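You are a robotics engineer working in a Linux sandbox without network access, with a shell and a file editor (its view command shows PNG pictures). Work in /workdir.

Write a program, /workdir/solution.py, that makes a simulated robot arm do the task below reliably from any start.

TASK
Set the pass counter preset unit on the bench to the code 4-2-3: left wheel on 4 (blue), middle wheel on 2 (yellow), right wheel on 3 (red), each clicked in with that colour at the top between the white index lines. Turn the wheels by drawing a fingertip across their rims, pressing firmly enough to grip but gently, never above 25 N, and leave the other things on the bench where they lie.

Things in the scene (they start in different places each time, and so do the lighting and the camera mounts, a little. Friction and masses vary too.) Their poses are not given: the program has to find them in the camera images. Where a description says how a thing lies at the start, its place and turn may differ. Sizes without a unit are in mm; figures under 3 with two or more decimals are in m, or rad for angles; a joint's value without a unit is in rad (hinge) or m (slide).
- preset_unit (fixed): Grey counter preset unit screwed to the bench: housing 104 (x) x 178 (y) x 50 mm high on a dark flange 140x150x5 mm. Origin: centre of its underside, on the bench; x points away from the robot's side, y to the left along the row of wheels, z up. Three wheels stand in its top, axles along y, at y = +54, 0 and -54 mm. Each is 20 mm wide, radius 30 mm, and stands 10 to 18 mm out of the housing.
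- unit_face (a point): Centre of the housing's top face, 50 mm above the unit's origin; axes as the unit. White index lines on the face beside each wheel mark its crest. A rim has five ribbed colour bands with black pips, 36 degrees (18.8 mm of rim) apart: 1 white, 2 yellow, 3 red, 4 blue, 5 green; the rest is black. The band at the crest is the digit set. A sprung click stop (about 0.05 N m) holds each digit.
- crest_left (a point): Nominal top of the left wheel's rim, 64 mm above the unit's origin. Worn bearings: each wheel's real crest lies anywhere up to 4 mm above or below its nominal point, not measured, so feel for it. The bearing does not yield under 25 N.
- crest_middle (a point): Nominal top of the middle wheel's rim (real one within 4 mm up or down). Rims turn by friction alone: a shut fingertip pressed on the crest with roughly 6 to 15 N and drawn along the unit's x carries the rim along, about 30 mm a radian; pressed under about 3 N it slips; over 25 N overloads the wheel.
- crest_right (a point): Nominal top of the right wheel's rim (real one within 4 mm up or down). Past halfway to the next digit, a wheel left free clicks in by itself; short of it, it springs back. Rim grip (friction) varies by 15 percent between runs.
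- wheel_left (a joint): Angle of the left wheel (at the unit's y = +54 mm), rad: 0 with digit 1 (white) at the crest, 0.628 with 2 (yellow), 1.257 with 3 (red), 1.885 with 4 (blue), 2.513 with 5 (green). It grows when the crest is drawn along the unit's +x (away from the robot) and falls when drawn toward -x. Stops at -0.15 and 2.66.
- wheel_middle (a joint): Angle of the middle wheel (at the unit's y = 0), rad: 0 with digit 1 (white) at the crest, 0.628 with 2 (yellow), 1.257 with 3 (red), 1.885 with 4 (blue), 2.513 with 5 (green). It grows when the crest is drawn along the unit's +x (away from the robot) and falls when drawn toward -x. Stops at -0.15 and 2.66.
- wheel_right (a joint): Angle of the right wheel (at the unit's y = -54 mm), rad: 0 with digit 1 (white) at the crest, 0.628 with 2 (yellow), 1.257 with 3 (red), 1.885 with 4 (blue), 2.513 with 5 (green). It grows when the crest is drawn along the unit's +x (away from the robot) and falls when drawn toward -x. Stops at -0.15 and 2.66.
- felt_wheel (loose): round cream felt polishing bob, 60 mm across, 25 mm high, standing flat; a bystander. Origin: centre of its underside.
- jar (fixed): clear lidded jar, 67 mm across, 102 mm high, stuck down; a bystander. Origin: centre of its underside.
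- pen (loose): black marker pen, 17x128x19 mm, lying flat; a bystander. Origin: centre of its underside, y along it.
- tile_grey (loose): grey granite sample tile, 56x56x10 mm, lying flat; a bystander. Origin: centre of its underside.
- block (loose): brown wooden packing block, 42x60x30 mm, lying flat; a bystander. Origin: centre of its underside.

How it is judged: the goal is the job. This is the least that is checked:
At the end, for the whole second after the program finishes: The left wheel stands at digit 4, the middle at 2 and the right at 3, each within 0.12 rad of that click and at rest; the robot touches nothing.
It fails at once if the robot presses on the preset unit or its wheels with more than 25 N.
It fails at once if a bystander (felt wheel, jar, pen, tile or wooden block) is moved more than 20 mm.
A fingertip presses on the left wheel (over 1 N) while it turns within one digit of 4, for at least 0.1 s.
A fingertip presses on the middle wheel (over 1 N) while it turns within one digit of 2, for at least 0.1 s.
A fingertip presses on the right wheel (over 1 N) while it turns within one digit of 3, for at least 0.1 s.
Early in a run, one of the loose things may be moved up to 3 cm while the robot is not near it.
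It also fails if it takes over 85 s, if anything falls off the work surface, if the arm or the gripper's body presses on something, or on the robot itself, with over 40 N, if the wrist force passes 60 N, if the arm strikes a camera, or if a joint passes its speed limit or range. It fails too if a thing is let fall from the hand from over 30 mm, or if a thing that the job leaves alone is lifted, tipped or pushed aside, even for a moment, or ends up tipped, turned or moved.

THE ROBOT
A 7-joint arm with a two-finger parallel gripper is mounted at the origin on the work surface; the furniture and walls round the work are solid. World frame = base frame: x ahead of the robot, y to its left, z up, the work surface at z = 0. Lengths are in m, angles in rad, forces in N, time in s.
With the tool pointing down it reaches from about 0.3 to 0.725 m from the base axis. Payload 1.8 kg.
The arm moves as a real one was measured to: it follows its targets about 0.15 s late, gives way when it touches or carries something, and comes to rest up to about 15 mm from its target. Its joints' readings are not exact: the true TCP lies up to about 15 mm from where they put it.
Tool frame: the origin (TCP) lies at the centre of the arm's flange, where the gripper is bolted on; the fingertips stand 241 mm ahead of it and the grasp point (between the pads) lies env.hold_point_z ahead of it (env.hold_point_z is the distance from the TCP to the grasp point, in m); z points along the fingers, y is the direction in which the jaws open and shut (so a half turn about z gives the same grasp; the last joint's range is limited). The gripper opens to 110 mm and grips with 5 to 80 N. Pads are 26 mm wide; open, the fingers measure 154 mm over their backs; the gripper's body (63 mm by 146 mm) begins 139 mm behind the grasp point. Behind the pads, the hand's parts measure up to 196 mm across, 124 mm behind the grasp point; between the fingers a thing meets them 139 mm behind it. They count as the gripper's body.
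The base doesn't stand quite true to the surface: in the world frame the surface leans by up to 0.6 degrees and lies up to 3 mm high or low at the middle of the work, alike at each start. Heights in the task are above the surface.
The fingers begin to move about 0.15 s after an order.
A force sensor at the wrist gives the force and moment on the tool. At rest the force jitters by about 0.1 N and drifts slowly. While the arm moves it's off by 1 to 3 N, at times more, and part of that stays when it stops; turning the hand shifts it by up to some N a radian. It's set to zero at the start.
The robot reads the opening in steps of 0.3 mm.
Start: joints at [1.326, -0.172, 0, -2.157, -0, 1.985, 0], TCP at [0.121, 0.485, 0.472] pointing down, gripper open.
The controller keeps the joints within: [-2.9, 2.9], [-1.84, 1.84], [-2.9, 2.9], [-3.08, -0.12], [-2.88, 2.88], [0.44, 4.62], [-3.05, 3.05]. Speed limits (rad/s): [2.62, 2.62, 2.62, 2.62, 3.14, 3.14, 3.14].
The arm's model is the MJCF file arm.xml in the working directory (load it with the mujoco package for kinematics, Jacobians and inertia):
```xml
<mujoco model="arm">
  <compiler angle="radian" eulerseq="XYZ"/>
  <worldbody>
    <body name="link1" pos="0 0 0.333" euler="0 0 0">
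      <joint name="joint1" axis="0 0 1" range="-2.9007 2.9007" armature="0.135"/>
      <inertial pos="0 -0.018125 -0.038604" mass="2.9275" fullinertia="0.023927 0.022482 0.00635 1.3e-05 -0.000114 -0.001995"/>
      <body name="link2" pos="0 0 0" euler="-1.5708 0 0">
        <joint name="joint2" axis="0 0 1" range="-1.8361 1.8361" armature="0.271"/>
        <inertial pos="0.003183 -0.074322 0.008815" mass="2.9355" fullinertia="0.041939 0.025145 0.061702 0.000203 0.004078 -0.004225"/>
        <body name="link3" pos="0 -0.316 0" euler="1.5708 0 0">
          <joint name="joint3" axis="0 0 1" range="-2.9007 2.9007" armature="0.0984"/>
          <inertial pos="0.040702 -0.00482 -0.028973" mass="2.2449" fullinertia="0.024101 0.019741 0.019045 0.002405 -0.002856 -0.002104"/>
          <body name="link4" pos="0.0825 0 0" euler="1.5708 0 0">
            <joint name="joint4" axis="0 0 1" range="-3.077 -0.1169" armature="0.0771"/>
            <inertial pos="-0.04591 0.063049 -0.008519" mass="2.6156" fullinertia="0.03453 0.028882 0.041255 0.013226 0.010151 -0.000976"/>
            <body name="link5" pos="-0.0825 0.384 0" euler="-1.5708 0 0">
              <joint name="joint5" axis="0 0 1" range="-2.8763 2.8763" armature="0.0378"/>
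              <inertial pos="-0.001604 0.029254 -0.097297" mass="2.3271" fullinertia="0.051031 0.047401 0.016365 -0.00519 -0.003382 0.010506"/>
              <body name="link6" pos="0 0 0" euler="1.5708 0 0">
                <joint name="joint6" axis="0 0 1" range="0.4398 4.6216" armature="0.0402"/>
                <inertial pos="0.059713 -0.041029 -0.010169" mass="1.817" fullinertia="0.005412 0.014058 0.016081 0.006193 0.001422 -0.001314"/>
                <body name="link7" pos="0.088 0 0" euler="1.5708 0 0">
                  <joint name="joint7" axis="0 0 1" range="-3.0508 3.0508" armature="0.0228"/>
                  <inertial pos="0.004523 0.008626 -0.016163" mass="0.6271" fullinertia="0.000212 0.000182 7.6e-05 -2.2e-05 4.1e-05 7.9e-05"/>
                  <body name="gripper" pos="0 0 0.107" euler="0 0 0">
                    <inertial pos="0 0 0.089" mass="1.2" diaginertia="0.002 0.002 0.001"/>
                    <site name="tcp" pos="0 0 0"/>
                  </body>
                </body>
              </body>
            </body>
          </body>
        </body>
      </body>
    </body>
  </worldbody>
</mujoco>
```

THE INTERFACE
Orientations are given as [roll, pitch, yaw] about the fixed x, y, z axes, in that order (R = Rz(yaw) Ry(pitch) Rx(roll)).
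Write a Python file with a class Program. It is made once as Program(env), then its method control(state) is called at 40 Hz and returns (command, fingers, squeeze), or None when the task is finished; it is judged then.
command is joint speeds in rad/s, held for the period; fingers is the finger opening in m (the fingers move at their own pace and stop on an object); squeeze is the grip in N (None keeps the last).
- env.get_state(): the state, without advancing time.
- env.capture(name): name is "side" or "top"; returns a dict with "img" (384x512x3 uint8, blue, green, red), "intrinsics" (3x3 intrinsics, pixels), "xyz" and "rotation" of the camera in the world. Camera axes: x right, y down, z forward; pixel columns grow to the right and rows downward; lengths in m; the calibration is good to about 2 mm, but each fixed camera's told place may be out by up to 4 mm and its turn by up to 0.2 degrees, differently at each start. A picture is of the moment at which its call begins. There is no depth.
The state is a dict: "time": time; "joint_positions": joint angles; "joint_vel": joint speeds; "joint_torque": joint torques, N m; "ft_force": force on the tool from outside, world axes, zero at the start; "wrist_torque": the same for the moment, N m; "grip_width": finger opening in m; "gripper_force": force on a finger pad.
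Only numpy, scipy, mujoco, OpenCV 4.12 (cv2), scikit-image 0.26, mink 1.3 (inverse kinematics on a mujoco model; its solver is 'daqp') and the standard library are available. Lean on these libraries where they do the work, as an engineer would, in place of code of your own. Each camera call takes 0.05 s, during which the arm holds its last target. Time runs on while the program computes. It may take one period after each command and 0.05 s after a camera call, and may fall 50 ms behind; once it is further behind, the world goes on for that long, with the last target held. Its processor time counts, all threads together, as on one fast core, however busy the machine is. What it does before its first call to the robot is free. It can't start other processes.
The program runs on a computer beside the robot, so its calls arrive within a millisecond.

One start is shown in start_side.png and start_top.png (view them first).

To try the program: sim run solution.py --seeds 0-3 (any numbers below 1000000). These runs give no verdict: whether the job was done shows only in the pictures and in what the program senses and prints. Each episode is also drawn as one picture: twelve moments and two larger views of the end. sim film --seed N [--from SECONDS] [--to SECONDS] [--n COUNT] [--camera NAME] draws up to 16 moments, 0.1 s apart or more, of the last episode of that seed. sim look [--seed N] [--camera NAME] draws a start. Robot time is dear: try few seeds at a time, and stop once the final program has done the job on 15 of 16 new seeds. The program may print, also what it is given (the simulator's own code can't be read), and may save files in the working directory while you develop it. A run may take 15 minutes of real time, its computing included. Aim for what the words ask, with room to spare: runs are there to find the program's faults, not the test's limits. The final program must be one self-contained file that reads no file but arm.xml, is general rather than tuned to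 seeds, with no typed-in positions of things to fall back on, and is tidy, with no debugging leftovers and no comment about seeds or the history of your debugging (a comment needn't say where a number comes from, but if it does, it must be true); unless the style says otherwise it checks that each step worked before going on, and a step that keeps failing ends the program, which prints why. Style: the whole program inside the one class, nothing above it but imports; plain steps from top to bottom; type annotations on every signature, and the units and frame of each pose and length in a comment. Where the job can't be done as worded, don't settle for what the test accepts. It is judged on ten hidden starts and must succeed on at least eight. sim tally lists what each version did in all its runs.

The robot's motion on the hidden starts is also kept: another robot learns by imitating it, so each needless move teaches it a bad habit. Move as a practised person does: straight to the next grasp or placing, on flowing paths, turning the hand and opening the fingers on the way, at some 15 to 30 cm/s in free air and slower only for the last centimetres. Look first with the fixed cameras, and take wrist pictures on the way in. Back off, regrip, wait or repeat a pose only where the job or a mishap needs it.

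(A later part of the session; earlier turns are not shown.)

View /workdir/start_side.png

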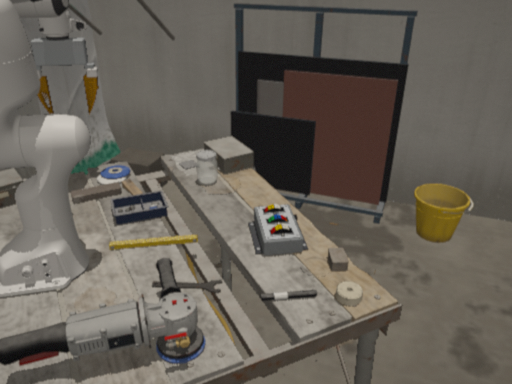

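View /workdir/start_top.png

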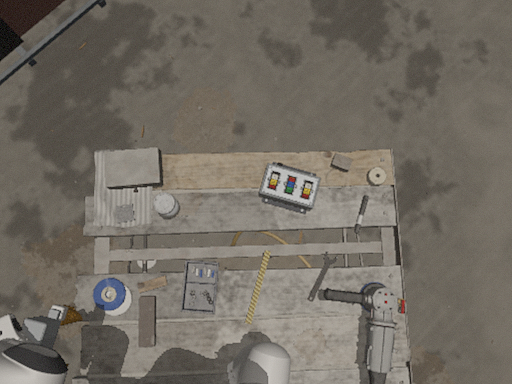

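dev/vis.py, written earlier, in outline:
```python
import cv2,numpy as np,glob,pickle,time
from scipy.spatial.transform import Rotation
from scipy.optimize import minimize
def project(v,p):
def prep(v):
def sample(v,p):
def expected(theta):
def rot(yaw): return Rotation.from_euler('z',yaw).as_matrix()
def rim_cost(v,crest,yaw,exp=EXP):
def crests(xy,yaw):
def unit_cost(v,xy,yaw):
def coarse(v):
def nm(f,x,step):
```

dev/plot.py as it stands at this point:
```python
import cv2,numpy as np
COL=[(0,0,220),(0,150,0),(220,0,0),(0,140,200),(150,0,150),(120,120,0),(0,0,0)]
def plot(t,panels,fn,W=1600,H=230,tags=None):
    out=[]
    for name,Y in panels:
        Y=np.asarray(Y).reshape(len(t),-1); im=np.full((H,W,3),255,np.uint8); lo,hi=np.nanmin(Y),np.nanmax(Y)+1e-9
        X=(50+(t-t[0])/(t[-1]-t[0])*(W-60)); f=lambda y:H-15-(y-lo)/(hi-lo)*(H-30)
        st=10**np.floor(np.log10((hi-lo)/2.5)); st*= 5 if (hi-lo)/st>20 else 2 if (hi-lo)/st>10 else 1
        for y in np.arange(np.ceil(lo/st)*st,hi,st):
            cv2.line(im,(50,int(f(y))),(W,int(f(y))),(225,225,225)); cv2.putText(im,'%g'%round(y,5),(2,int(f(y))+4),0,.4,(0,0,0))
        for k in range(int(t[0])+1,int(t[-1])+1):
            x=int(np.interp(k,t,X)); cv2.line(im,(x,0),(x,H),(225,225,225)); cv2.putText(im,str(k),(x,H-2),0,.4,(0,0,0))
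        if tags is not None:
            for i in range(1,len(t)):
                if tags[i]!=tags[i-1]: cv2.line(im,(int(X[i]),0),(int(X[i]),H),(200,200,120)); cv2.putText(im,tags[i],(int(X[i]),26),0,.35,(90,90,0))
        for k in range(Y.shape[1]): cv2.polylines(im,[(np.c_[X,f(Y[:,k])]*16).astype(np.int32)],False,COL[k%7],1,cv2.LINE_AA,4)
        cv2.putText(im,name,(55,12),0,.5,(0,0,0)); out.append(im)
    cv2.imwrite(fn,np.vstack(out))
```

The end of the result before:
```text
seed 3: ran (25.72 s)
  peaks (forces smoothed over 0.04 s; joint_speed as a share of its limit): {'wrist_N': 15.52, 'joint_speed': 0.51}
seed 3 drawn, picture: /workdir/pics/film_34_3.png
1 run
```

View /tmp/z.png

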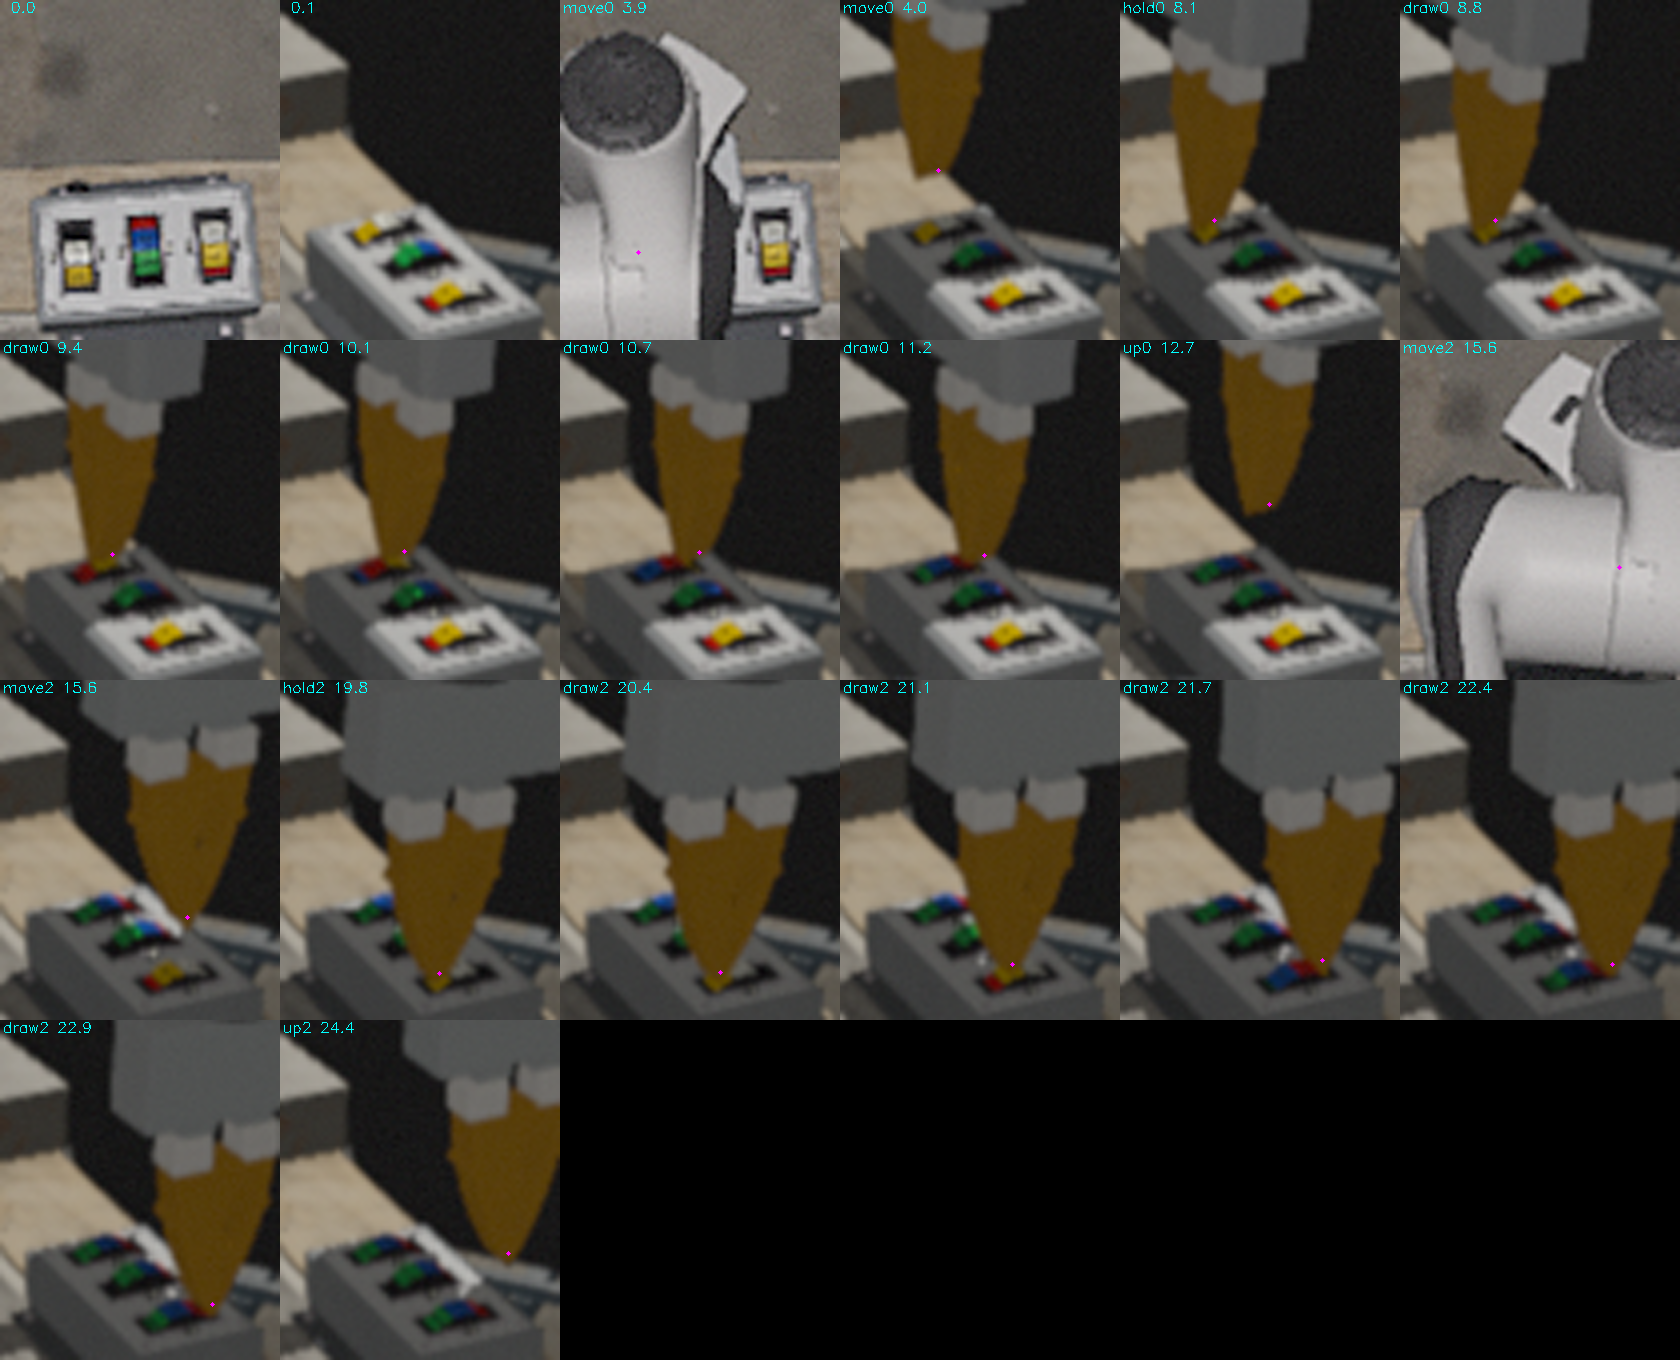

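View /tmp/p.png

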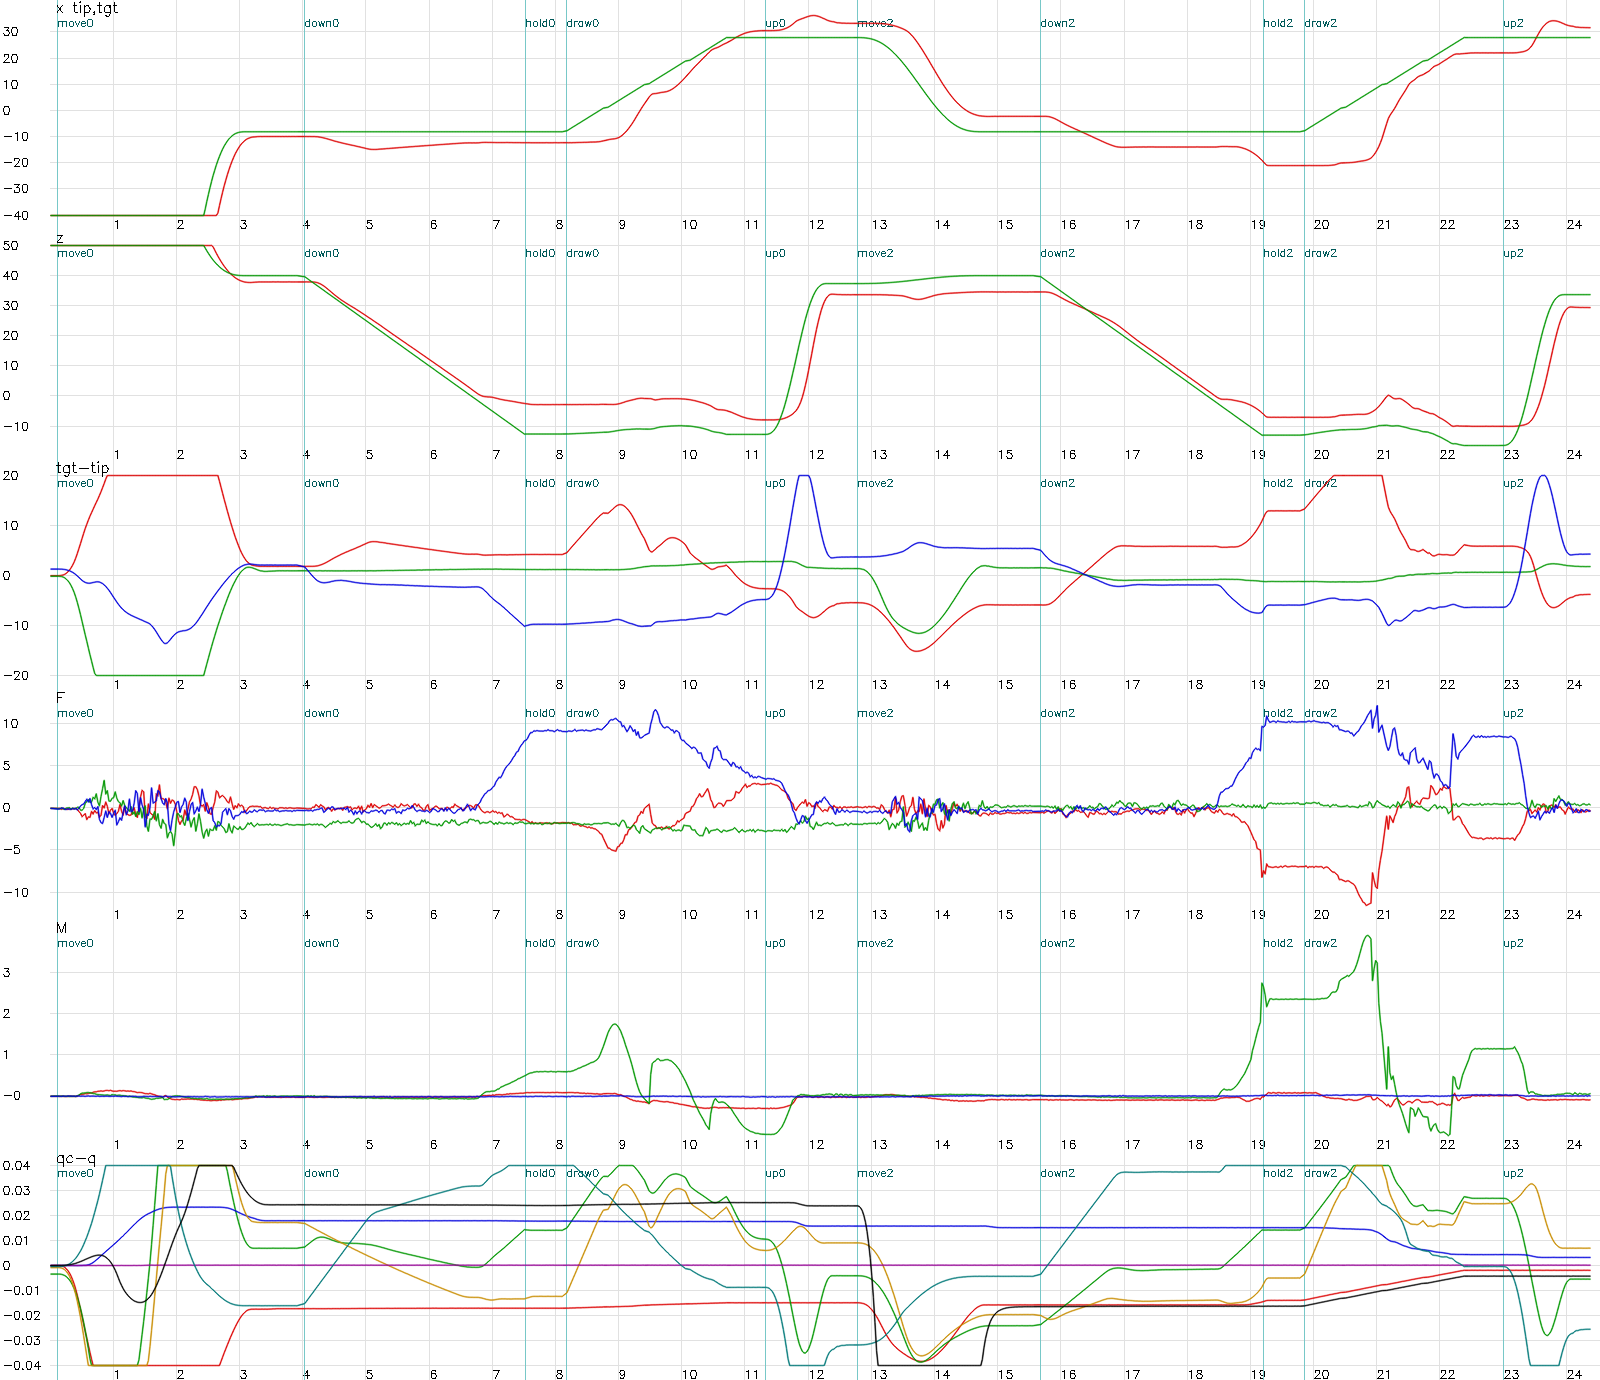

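```bash
cd /workdir; cat > dev/ident.py <<'E'
import sys; sys.path.insert(0,'dev')
from vis import *; from plot import plot
import mujoco
from scipy.optimize import least_squares
np.set_printoptions(precision=3,suppress=True,linewidth=200)
d=pickle.load(open(sorted(glob.glob('data/e1_*'))[-1],'rb')); L=d['log']
A=lambda k:np.array([l[k] for l in L]); t=A('time'); q=A('joint_positions'); v=A('joint_vel'); tau=A('joint_torque'); qc=A('qc')
m=mujoco.MjModel.from_xml_path('arm.xml'); D=mujoco.MjData(m)
G=[];J=[];M=[];Jt=[]
acc=np.gradient(v,t,axis=0)
for i in range(len(t)):
    D.qpos[:]=q[i]; D.qvel[:]=v[i]; mujoco.mj_forward(m,D); G.append(D.qfrc_bias.copy()); jp=np.zeros((3,7));jr=np.zeros((3,7)); mujoco.mj_jacSite(m,D,jp,jr,0); J.append(np.vstack([jp,jr]))
    r=np.zeros(7); mujoco.mj_mulM(m,D,r,acc[i]); M.append(r)
    mujoco.mj_jac(m,D,jp,jr,L[i]['tip'],7); Jt.append(jp)
G,J,M,Jt=map(np.array,(G,J,M,Jt))
u=tau-G; ext=np.einsum('nij,ni->nj',Jt,A('ft_force'))
plot(t,[('j%d  tau-g, 50e, -ext, Ma, vel'%(k+1),np.c_[u[:,k],np.clip(50*(qc-q)[:,k],-4,4),-ext[:,k],M[:,k],v[:,k]*5]) for k in range(7)],'/tmp/p.png')
for dl in (0,.0125,.025,.0375,.05,.075,.1):
    e=np.array([np.interp(t-dl,t,qc[:,k]) for k in range(7)]).T-q
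    cols=[]
    for x in (e,-v):
        for k in range(7): z=np.zeros_like(e); z[:,k]=x[:,k]; cols.append(z)
        for sl in (slice(0,3),slice(3,6)): cols.append(np.einsum('nij,nik,nk->nj',J[:,sl],J[:,sl],x))
    for k in range(7): z=np.zeros_like(e); z[:,k]=-np.tanh(v[:,k]/.003); cols.append(z)
    X=np.stack(cols,-1); ok=abs(v)>.004
    y=M-ext
    c=np.linalg.lstsq(X[ok],y[ok],rcond=None)[0]; print(dl,np.std(X[ok]@c-y[ok]),c)
E
python dev/ident.py
```

View /tmp/p.png

```text
0 0.8191561266047476 [-52.47   11.618  64.939  18.732   0.     22.959   2.167 688.538  -0.792  -6.553   3.581  26.849   6.246   0.002   3.379   0.307  85.42   -0.059   0.154   0.245   0.296   0.992   0.316   0.536
   0.03 ]
0.0125 0.8084554997542011 [-50.008  10.322  54.595  23.865   0.     24.329   2.919 711.755  -2.779  -6.084   3.148  12.541   6.921   0.002   3.234   0.403  82.744  -0.385   0.153   0.285   0.288   1.055   0.301   0.54
   0.002]
0.025 0.7996279347027716 [-51.251   8.56   42.659  29.771   0.     25.87    3.185 735.688  -5.12   -6.184   2.638  -2.9     7.596   0.001   3.077   0.417  80.057  -0.733   0.084   0.323   0.27    1.129   0.282   0.543
  -0.043]
0.0375 0.7926848687786208 [-63.303   6.779  30.639  35.663   0.     27.433   2.712 757.695  -7.565  -7.4     2.149 -15.999   8.124   0.001   2.894   0.334  76.556  -1.057  -0.148   0.357   0.235   1.202   0.262   0.544
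  -0.103]
0.05 0.7878327203488674 [-91.487   4.798  17.43   42.176   0.     29.089   1.337 777.862 -10.29   -9.913   1.653 -30.18    8.583   0.001   2.681   0.167  72.782  -1.382  -0.627   0.385   0.193   1.282   0.241   0.543
  -0.187]
0.075 0.7835039192093108 [-154.63     1.557   -5.302   53.99     0.      31.473   -1.854  802.737  -14.527  -13.121    1.003  -53.268    8.882    0.001    2.049   -0.118   61.578   -1.688   -1.66     0.41     0.113    1.417
    0.205    0.54    -0.337]
0.1 0.7892745264590008 [-176.2     -1.879  -24.059   62.289    0.      32.434   -2.534  816.035  -16.664  -11.053    0.653  -69.894    8.304    0.001    1.207   -0.101   47.056   -1.527   -2.052    0.393    0.03     1.488
    0.185    0.537   -0.401]
```

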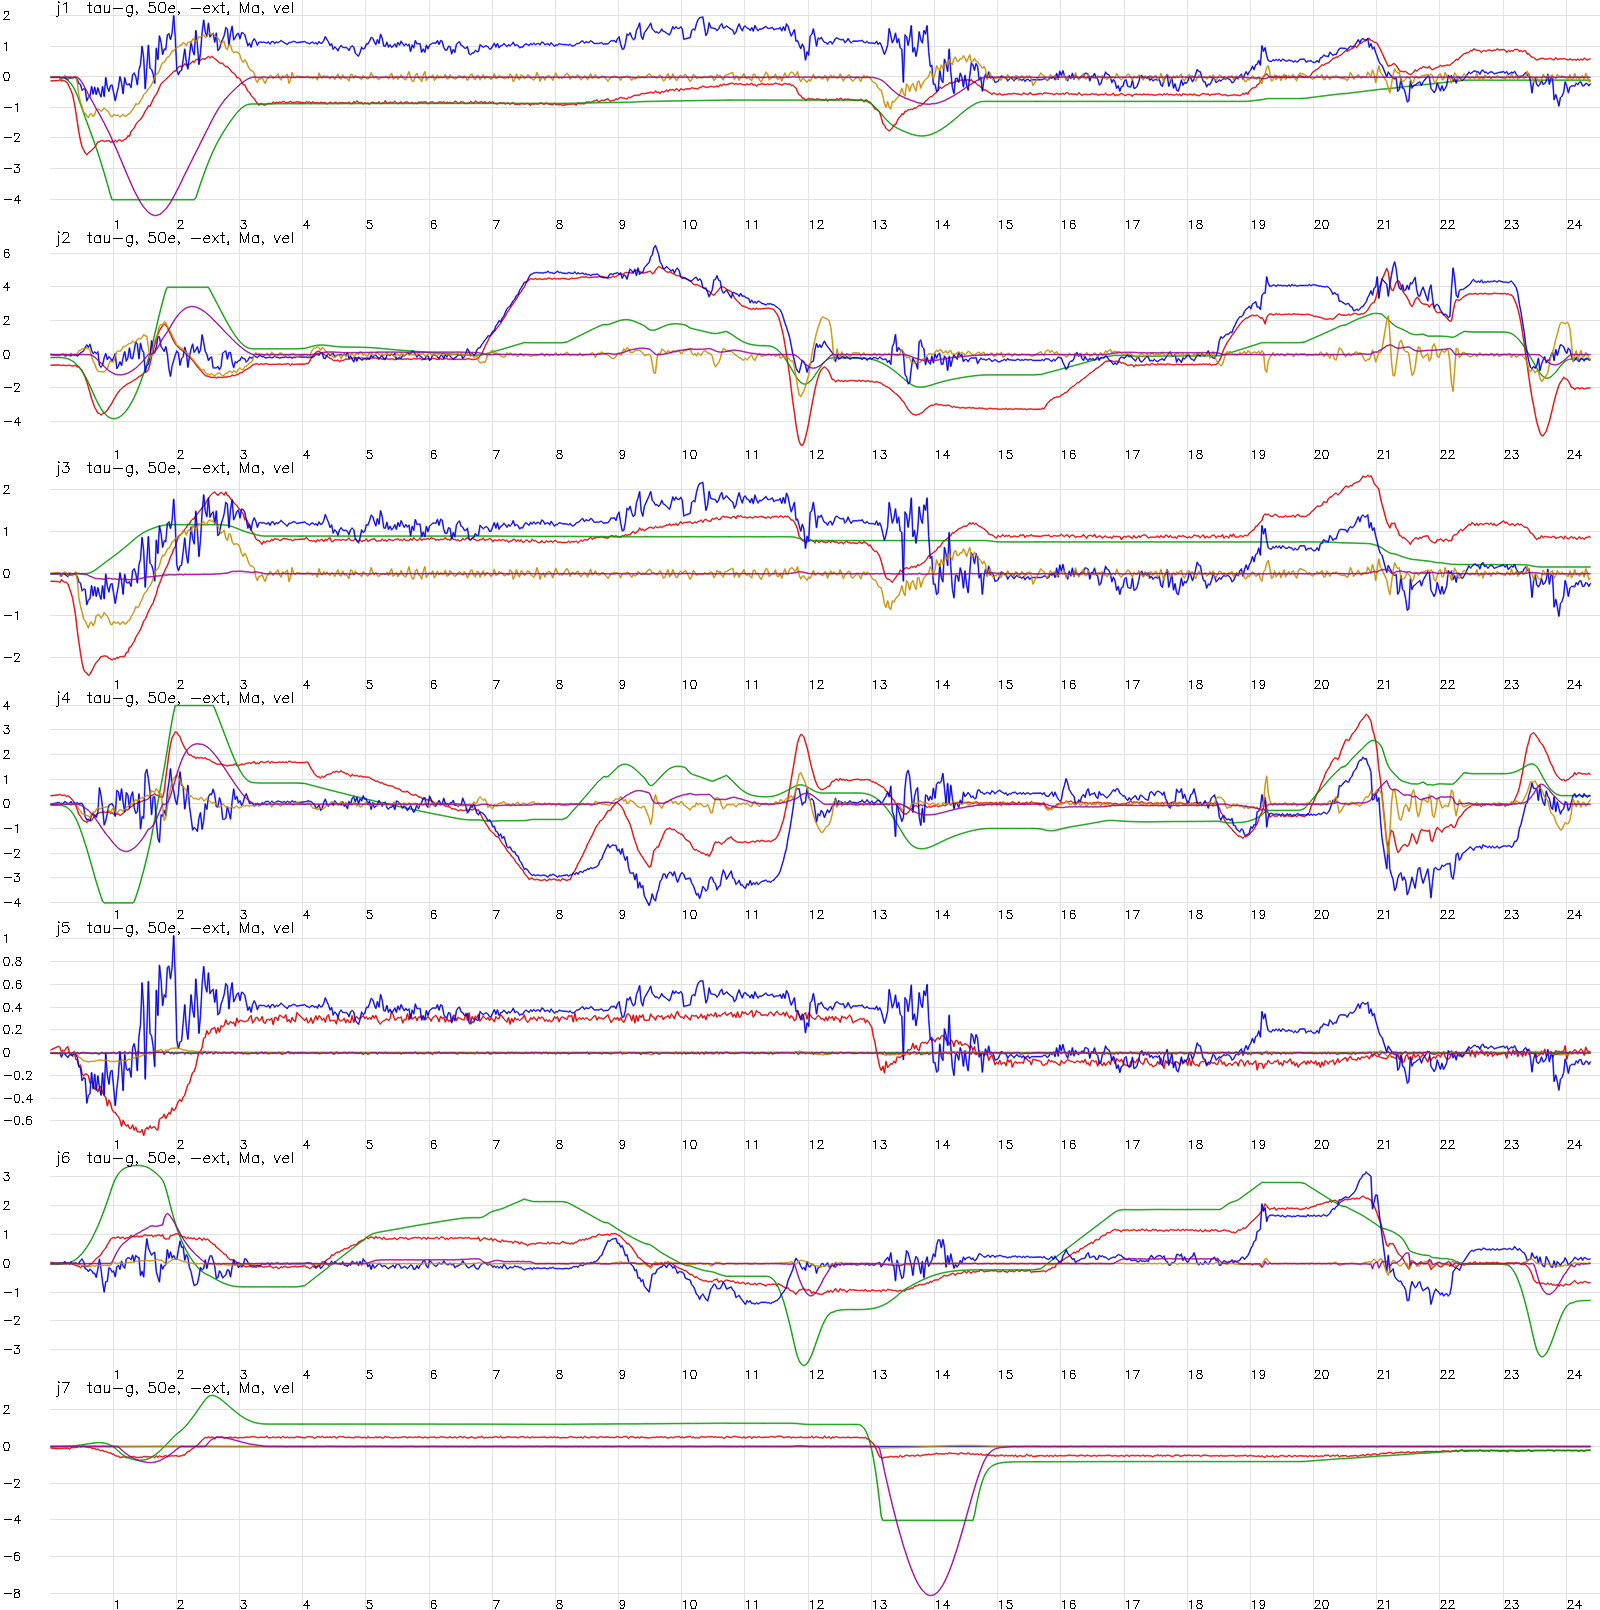

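```bash
cd /workdir; cat >> dev/ident.py <<'E'
print('---')
for dl in (0,.0125,.025,.0375,.05,.075,.1):
    e=np.array([np.interp(t-dl,t,qc[:,k]) for k in range(7)]).T-q
    cols=[]
    for x in (e,-v):
        for k in range(7): z=np.zeros_like(e); z[:,k]=x[:,k]; cols.append(z)
        for sl in (slice(0,3),slice(3,6)): cols.append(np.einsum('nij,nik,nk->nj',J[:,sl],J[:,sl],x))
    for k in range(7): z=np.zeros_like(e); z[:,k]=1; cols.append(z)
    X=np.stack(cols,-1); ok=abs(v)>-1
    c=np.linalg.lstsq(X[ok],u[ok],rcond=None)[0]; print(dl,np.std(X@c-u,axis=0),c)
    if dl==.025: plot(t,[('j%d'%(k+1),np.c_[u[:,k],(X@c)[:,k],(u+ext-M)[:,k],np.tanh(v[:,k]/.003)]) for k in range(7)],'/tmp/p.png')
E
python dev/ident.py | sed -n '/---/,$p'
```

View /tmp/p.png

```text
---
0 [0.247 0.509 0.14  0.345 0.059 0.086 0.142] [  32.166   39.063   38.52    16.033 -456.707   23.78     7.401  643.551   14.886    7.164    9.225   26.427    4.489   -2.109    3.22     1.147   71.414    3.018    0.085    0.047    0.423   -0.014
    0.081   -0.008   -0.087]
0.0125 [0.195 0.42  0.117 0.287 0.049 0.072 0.117] [  37.09    36.927   41.258   17.703 -385.793   23.927    8.031  670.678   15.108    7.266    8.638   19.268    4.737   -1.655    2.954    1.177   67.685    2.881    0.145    0.044    0.369   -0.011
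    0.07    -0.01    -0.092]
0.025 [0.138 0.331 0.095 0.228 0.04  0.059 0.092] [  40.886   34.573   44.18    19.397 -288.227   24.089    8.615  696.851   15.253    7.082    8.058   11.051    4.943   -1.145    2.672    1.182   63.315    2.725    0.189    0.042    0.312   -0.006
    0.056   -0.013   -0.097]
0.0375 [0.094 0.247 0.082 0.174 0.033 0.048 0.069] [  42.625   32.549   46.645   20.891 -193.828   24.252    9.05   718.543   15.33     6.597    7.549    4.008    5.051   -0.633    2.38     1.147   57.722    2.552    0.207    0.039    0.263   -0.001
    0.042   -0.015   -0.101]
0.05 [0.068 0.166 0.079 0.125 0.026 0.039 0.047] [ 42.994  30.513  49.261  22.327 -78.46   24.419   9.41  738.029  15.346   5.92    7.079  -3.781   5.099  -0.085   2.072   1.089  51.488   2.369   0.206   0.037   0.211   0.003   0.027  -0.016
  -0.104]
0.075 [0.112 0.075 0.103 0.093 0.023 0.03  0.023] [ 40.211  27.451  53.468  24.532 136.528  24.739   9.799 764.68   15.242   4.342   6.325 -16.249   4.942   0.956   1.438   0.902  36.451   1.977   0.158   0.033   0.127   0.013  -0.     -0.018
  -0.106]
0.1 [0.174 0.181 0.138 0.162 0.03  0.038 0.043] [ 35.778  25.471  56.416  25.927 326.583  25.052   9.929 778.084  14.985   2.902   5.731 -24.963   4.527   1.889   0.792   0.667  19.189   1.571   0.091   0.03    0.066   0.022  -0.023  -0.019
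  -0.107]
```

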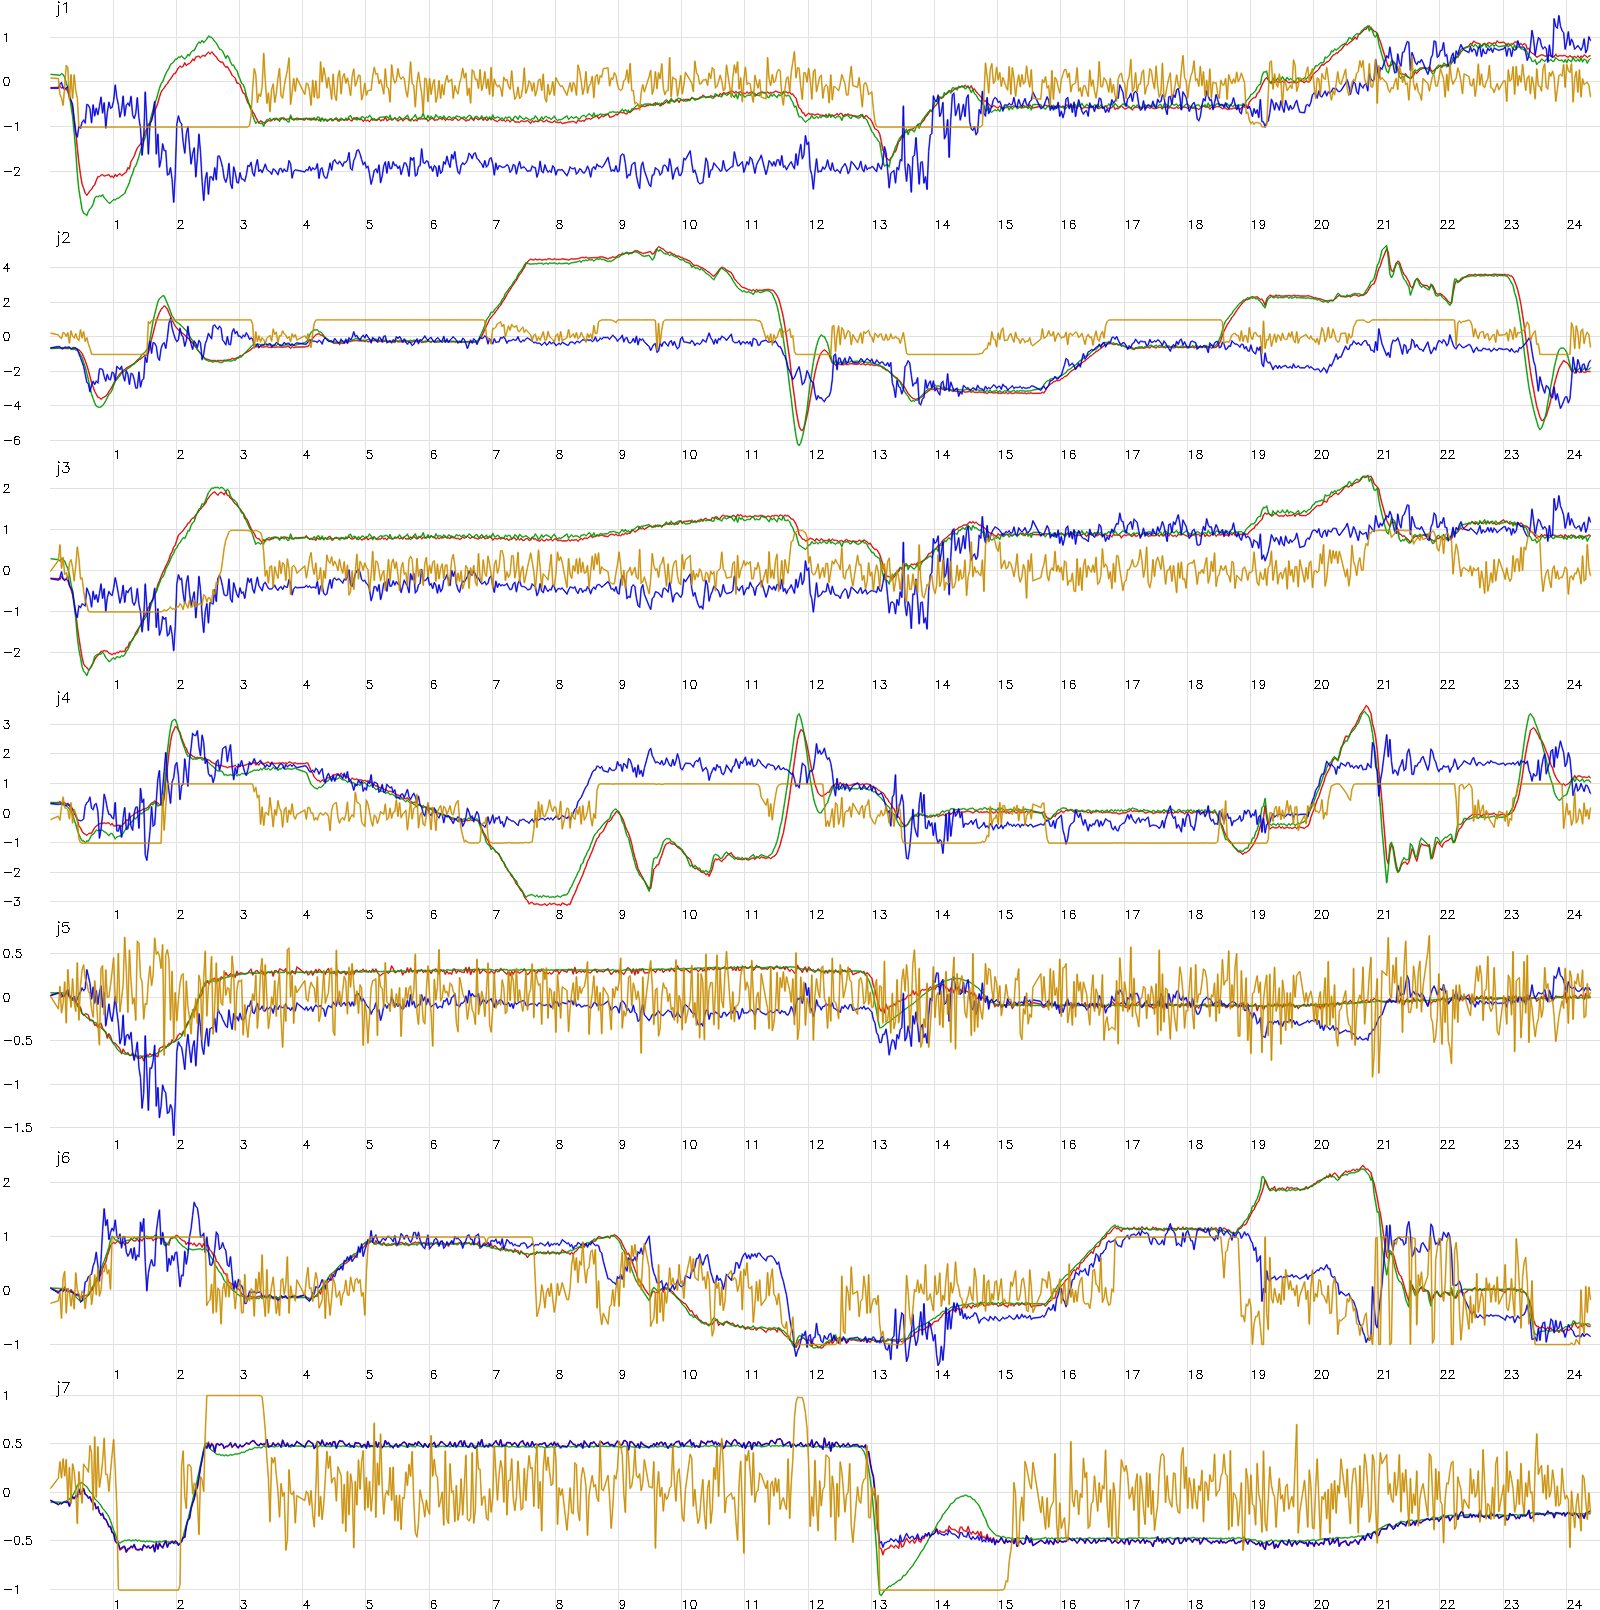

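```bash
cd /workdir; cat > dev/local.py <<'E'
import numpy as np, mujoco
KQ=np.array([40,30,50,25,35,25,10.]);KD=np.array([4,6,5,5,3,2,1.]);KX=np.array([750]*3+[15]*3);KXD=np.array([37]*3+[2]*3)
FR=np.array([.75,1.3,.8,.9,.8,.9,.5])
class Local:
    hold_point_z=.2224
    def __init__(s,fs=1.,crests=None,yaw=0,theta=(0,0,0),half=.007,mass=.15,delay=.065,mu=.8):
        x=open('arm.xml').read()
        x=x.replace('<site name="tcp" pos="0 0 0"/>','<site name="tcp" pos="0 0 0"/><geom name="tip" type="box" size="%f .003 .02" pos="0 0 .221" friction="%f" solref=".02 1"/>'%(half,mu))
        w=''
        if crests is not None:
            for i,c in enumerate(crests):
                w+='<body pos="%f %f %f" euler="0 0 %f"><joint name="w%d" axis="0 1 0" damping=".003" armature="1e-4" frictionloss=".005" range="-.15 2.66"/><geom type="cylinder" size=".03 .01" euler="1.5708 0 0" mass=".05" friction="%f"/></body>'%(c[0],c[1],c[2]-.03,yaw,i,mu)
        x=x.replace('</worldbody>',w+'</worldbody>').replace('<worldbody>','<option timestep=".00125" integrator="implicitfast" cone="elliptic" impratio="10" noslip_iterations="3"/><worldbody>')
        s.m=m=mujoco.MjModel.from_xml_string(x); s.d=mujoco.MjData(m); m.dof_frictionloss[:7]=FR*fs
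        s.qc=np.array([1.326,-0.172,0,-2.157,0,1.985,0]); s.d.qpos[:7]=s.qc
        if crests is not None: s.d.qpos[7:]=theta
        s.buf=[s.qc.copy()]*int(delay/.00125); s.mass=mass; mujoco.mj_forward(m,s.d); s.rng=np.random.default_rng(0)
    def adv(s,v,T):
        m,d=s.m,s.d; jp=np.zeros((3,m.nv));jr=jp.copy()
        for i in range(round(T/.00125)):
            s.qc=s.qc+v*.00125; s.buf.append(s.qc); qc=s.buf.pop(0)
            mujoco.mj_jacSite(m,d,jp,jr,0); J=np.vstack([jp,jr])[:,:7]; e=qc-d.qpos[:7]; w=d.qvel[:7]
            d.qfrc_applied[:7]=KQ*e-KD*w+J.T@(KX*(J@e)-KXD*(J@w))+d.qfrc_bias[:7]-J[2]*s.mass*9.81
            d.qfrc_applied[7:]=-.05*np.sin(10*d.qpos[7:])
            mujoco.mj_step(m,d)
    def get_state(s):
        d=s.d; F=np.zeros(3); f=np.zeros(6); M=np.zeros(3)
        for i in range(d.ncon):
            mujoco.mj_contactForce(s.m,d,i,f); c=d.contact[i]; g=c.frame.reshape(3,3).T@f[:3]*(1 if c.geom2==0 else -1); F+=g; M+=np.cross(c.pos-d.xpos[7],g)
        s.F=F
        return dict(time=d.time,joint_positions=d.qpos[:7].copy(),joint_vel=d.qvel[:7]+s.rng.normal(0,1e-3,7),ft_force=F+s.rng.normal(0,.3,3),wrist_torque=M,grip_width=0.,wheels=d.qpos[7:].copy())
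if __name__=='__main__':
    import pickle,glob,sys; from plot import plot
    D=pickle.load(open(sorted(glob.glob('data/e1_*'))[-1],'rb')); L=D['log']; I=D['info']
    for fs,mass in ((1,.15),(1,.25),(1.1,.25)):
        s=Local(fs,mass=mass); s.adv(0,L[0]['time']); Q=[]
        for a,b in zip(L[:260],L[1:]):
            Q.append(s.d.qpos[:7]-a['joint_positions']); s.adv((b['qc']-a['qc'])*40,.025); s.adv(0,b['time']-a['time']-.025)
        print(fs,mass,np.abs(Q).max(0).round(4),np.round(Q[-1],4))
E
cd /workdir; PYTHONPATH=dev python dev/local.py
```

```text
Traceback (most recent call last):
  File "/workdir/dev/local.py", line 33, in <module>
    import pickle,glob,sys; from plot import plot
                            ^^^^^^^^^^^^^^^^^^^^^
  File "/workdir/dev/plot.py", line 1, in <module>
    import cv2,numpy as np
ModuleNotFoundError: No module named 'cv2'
```

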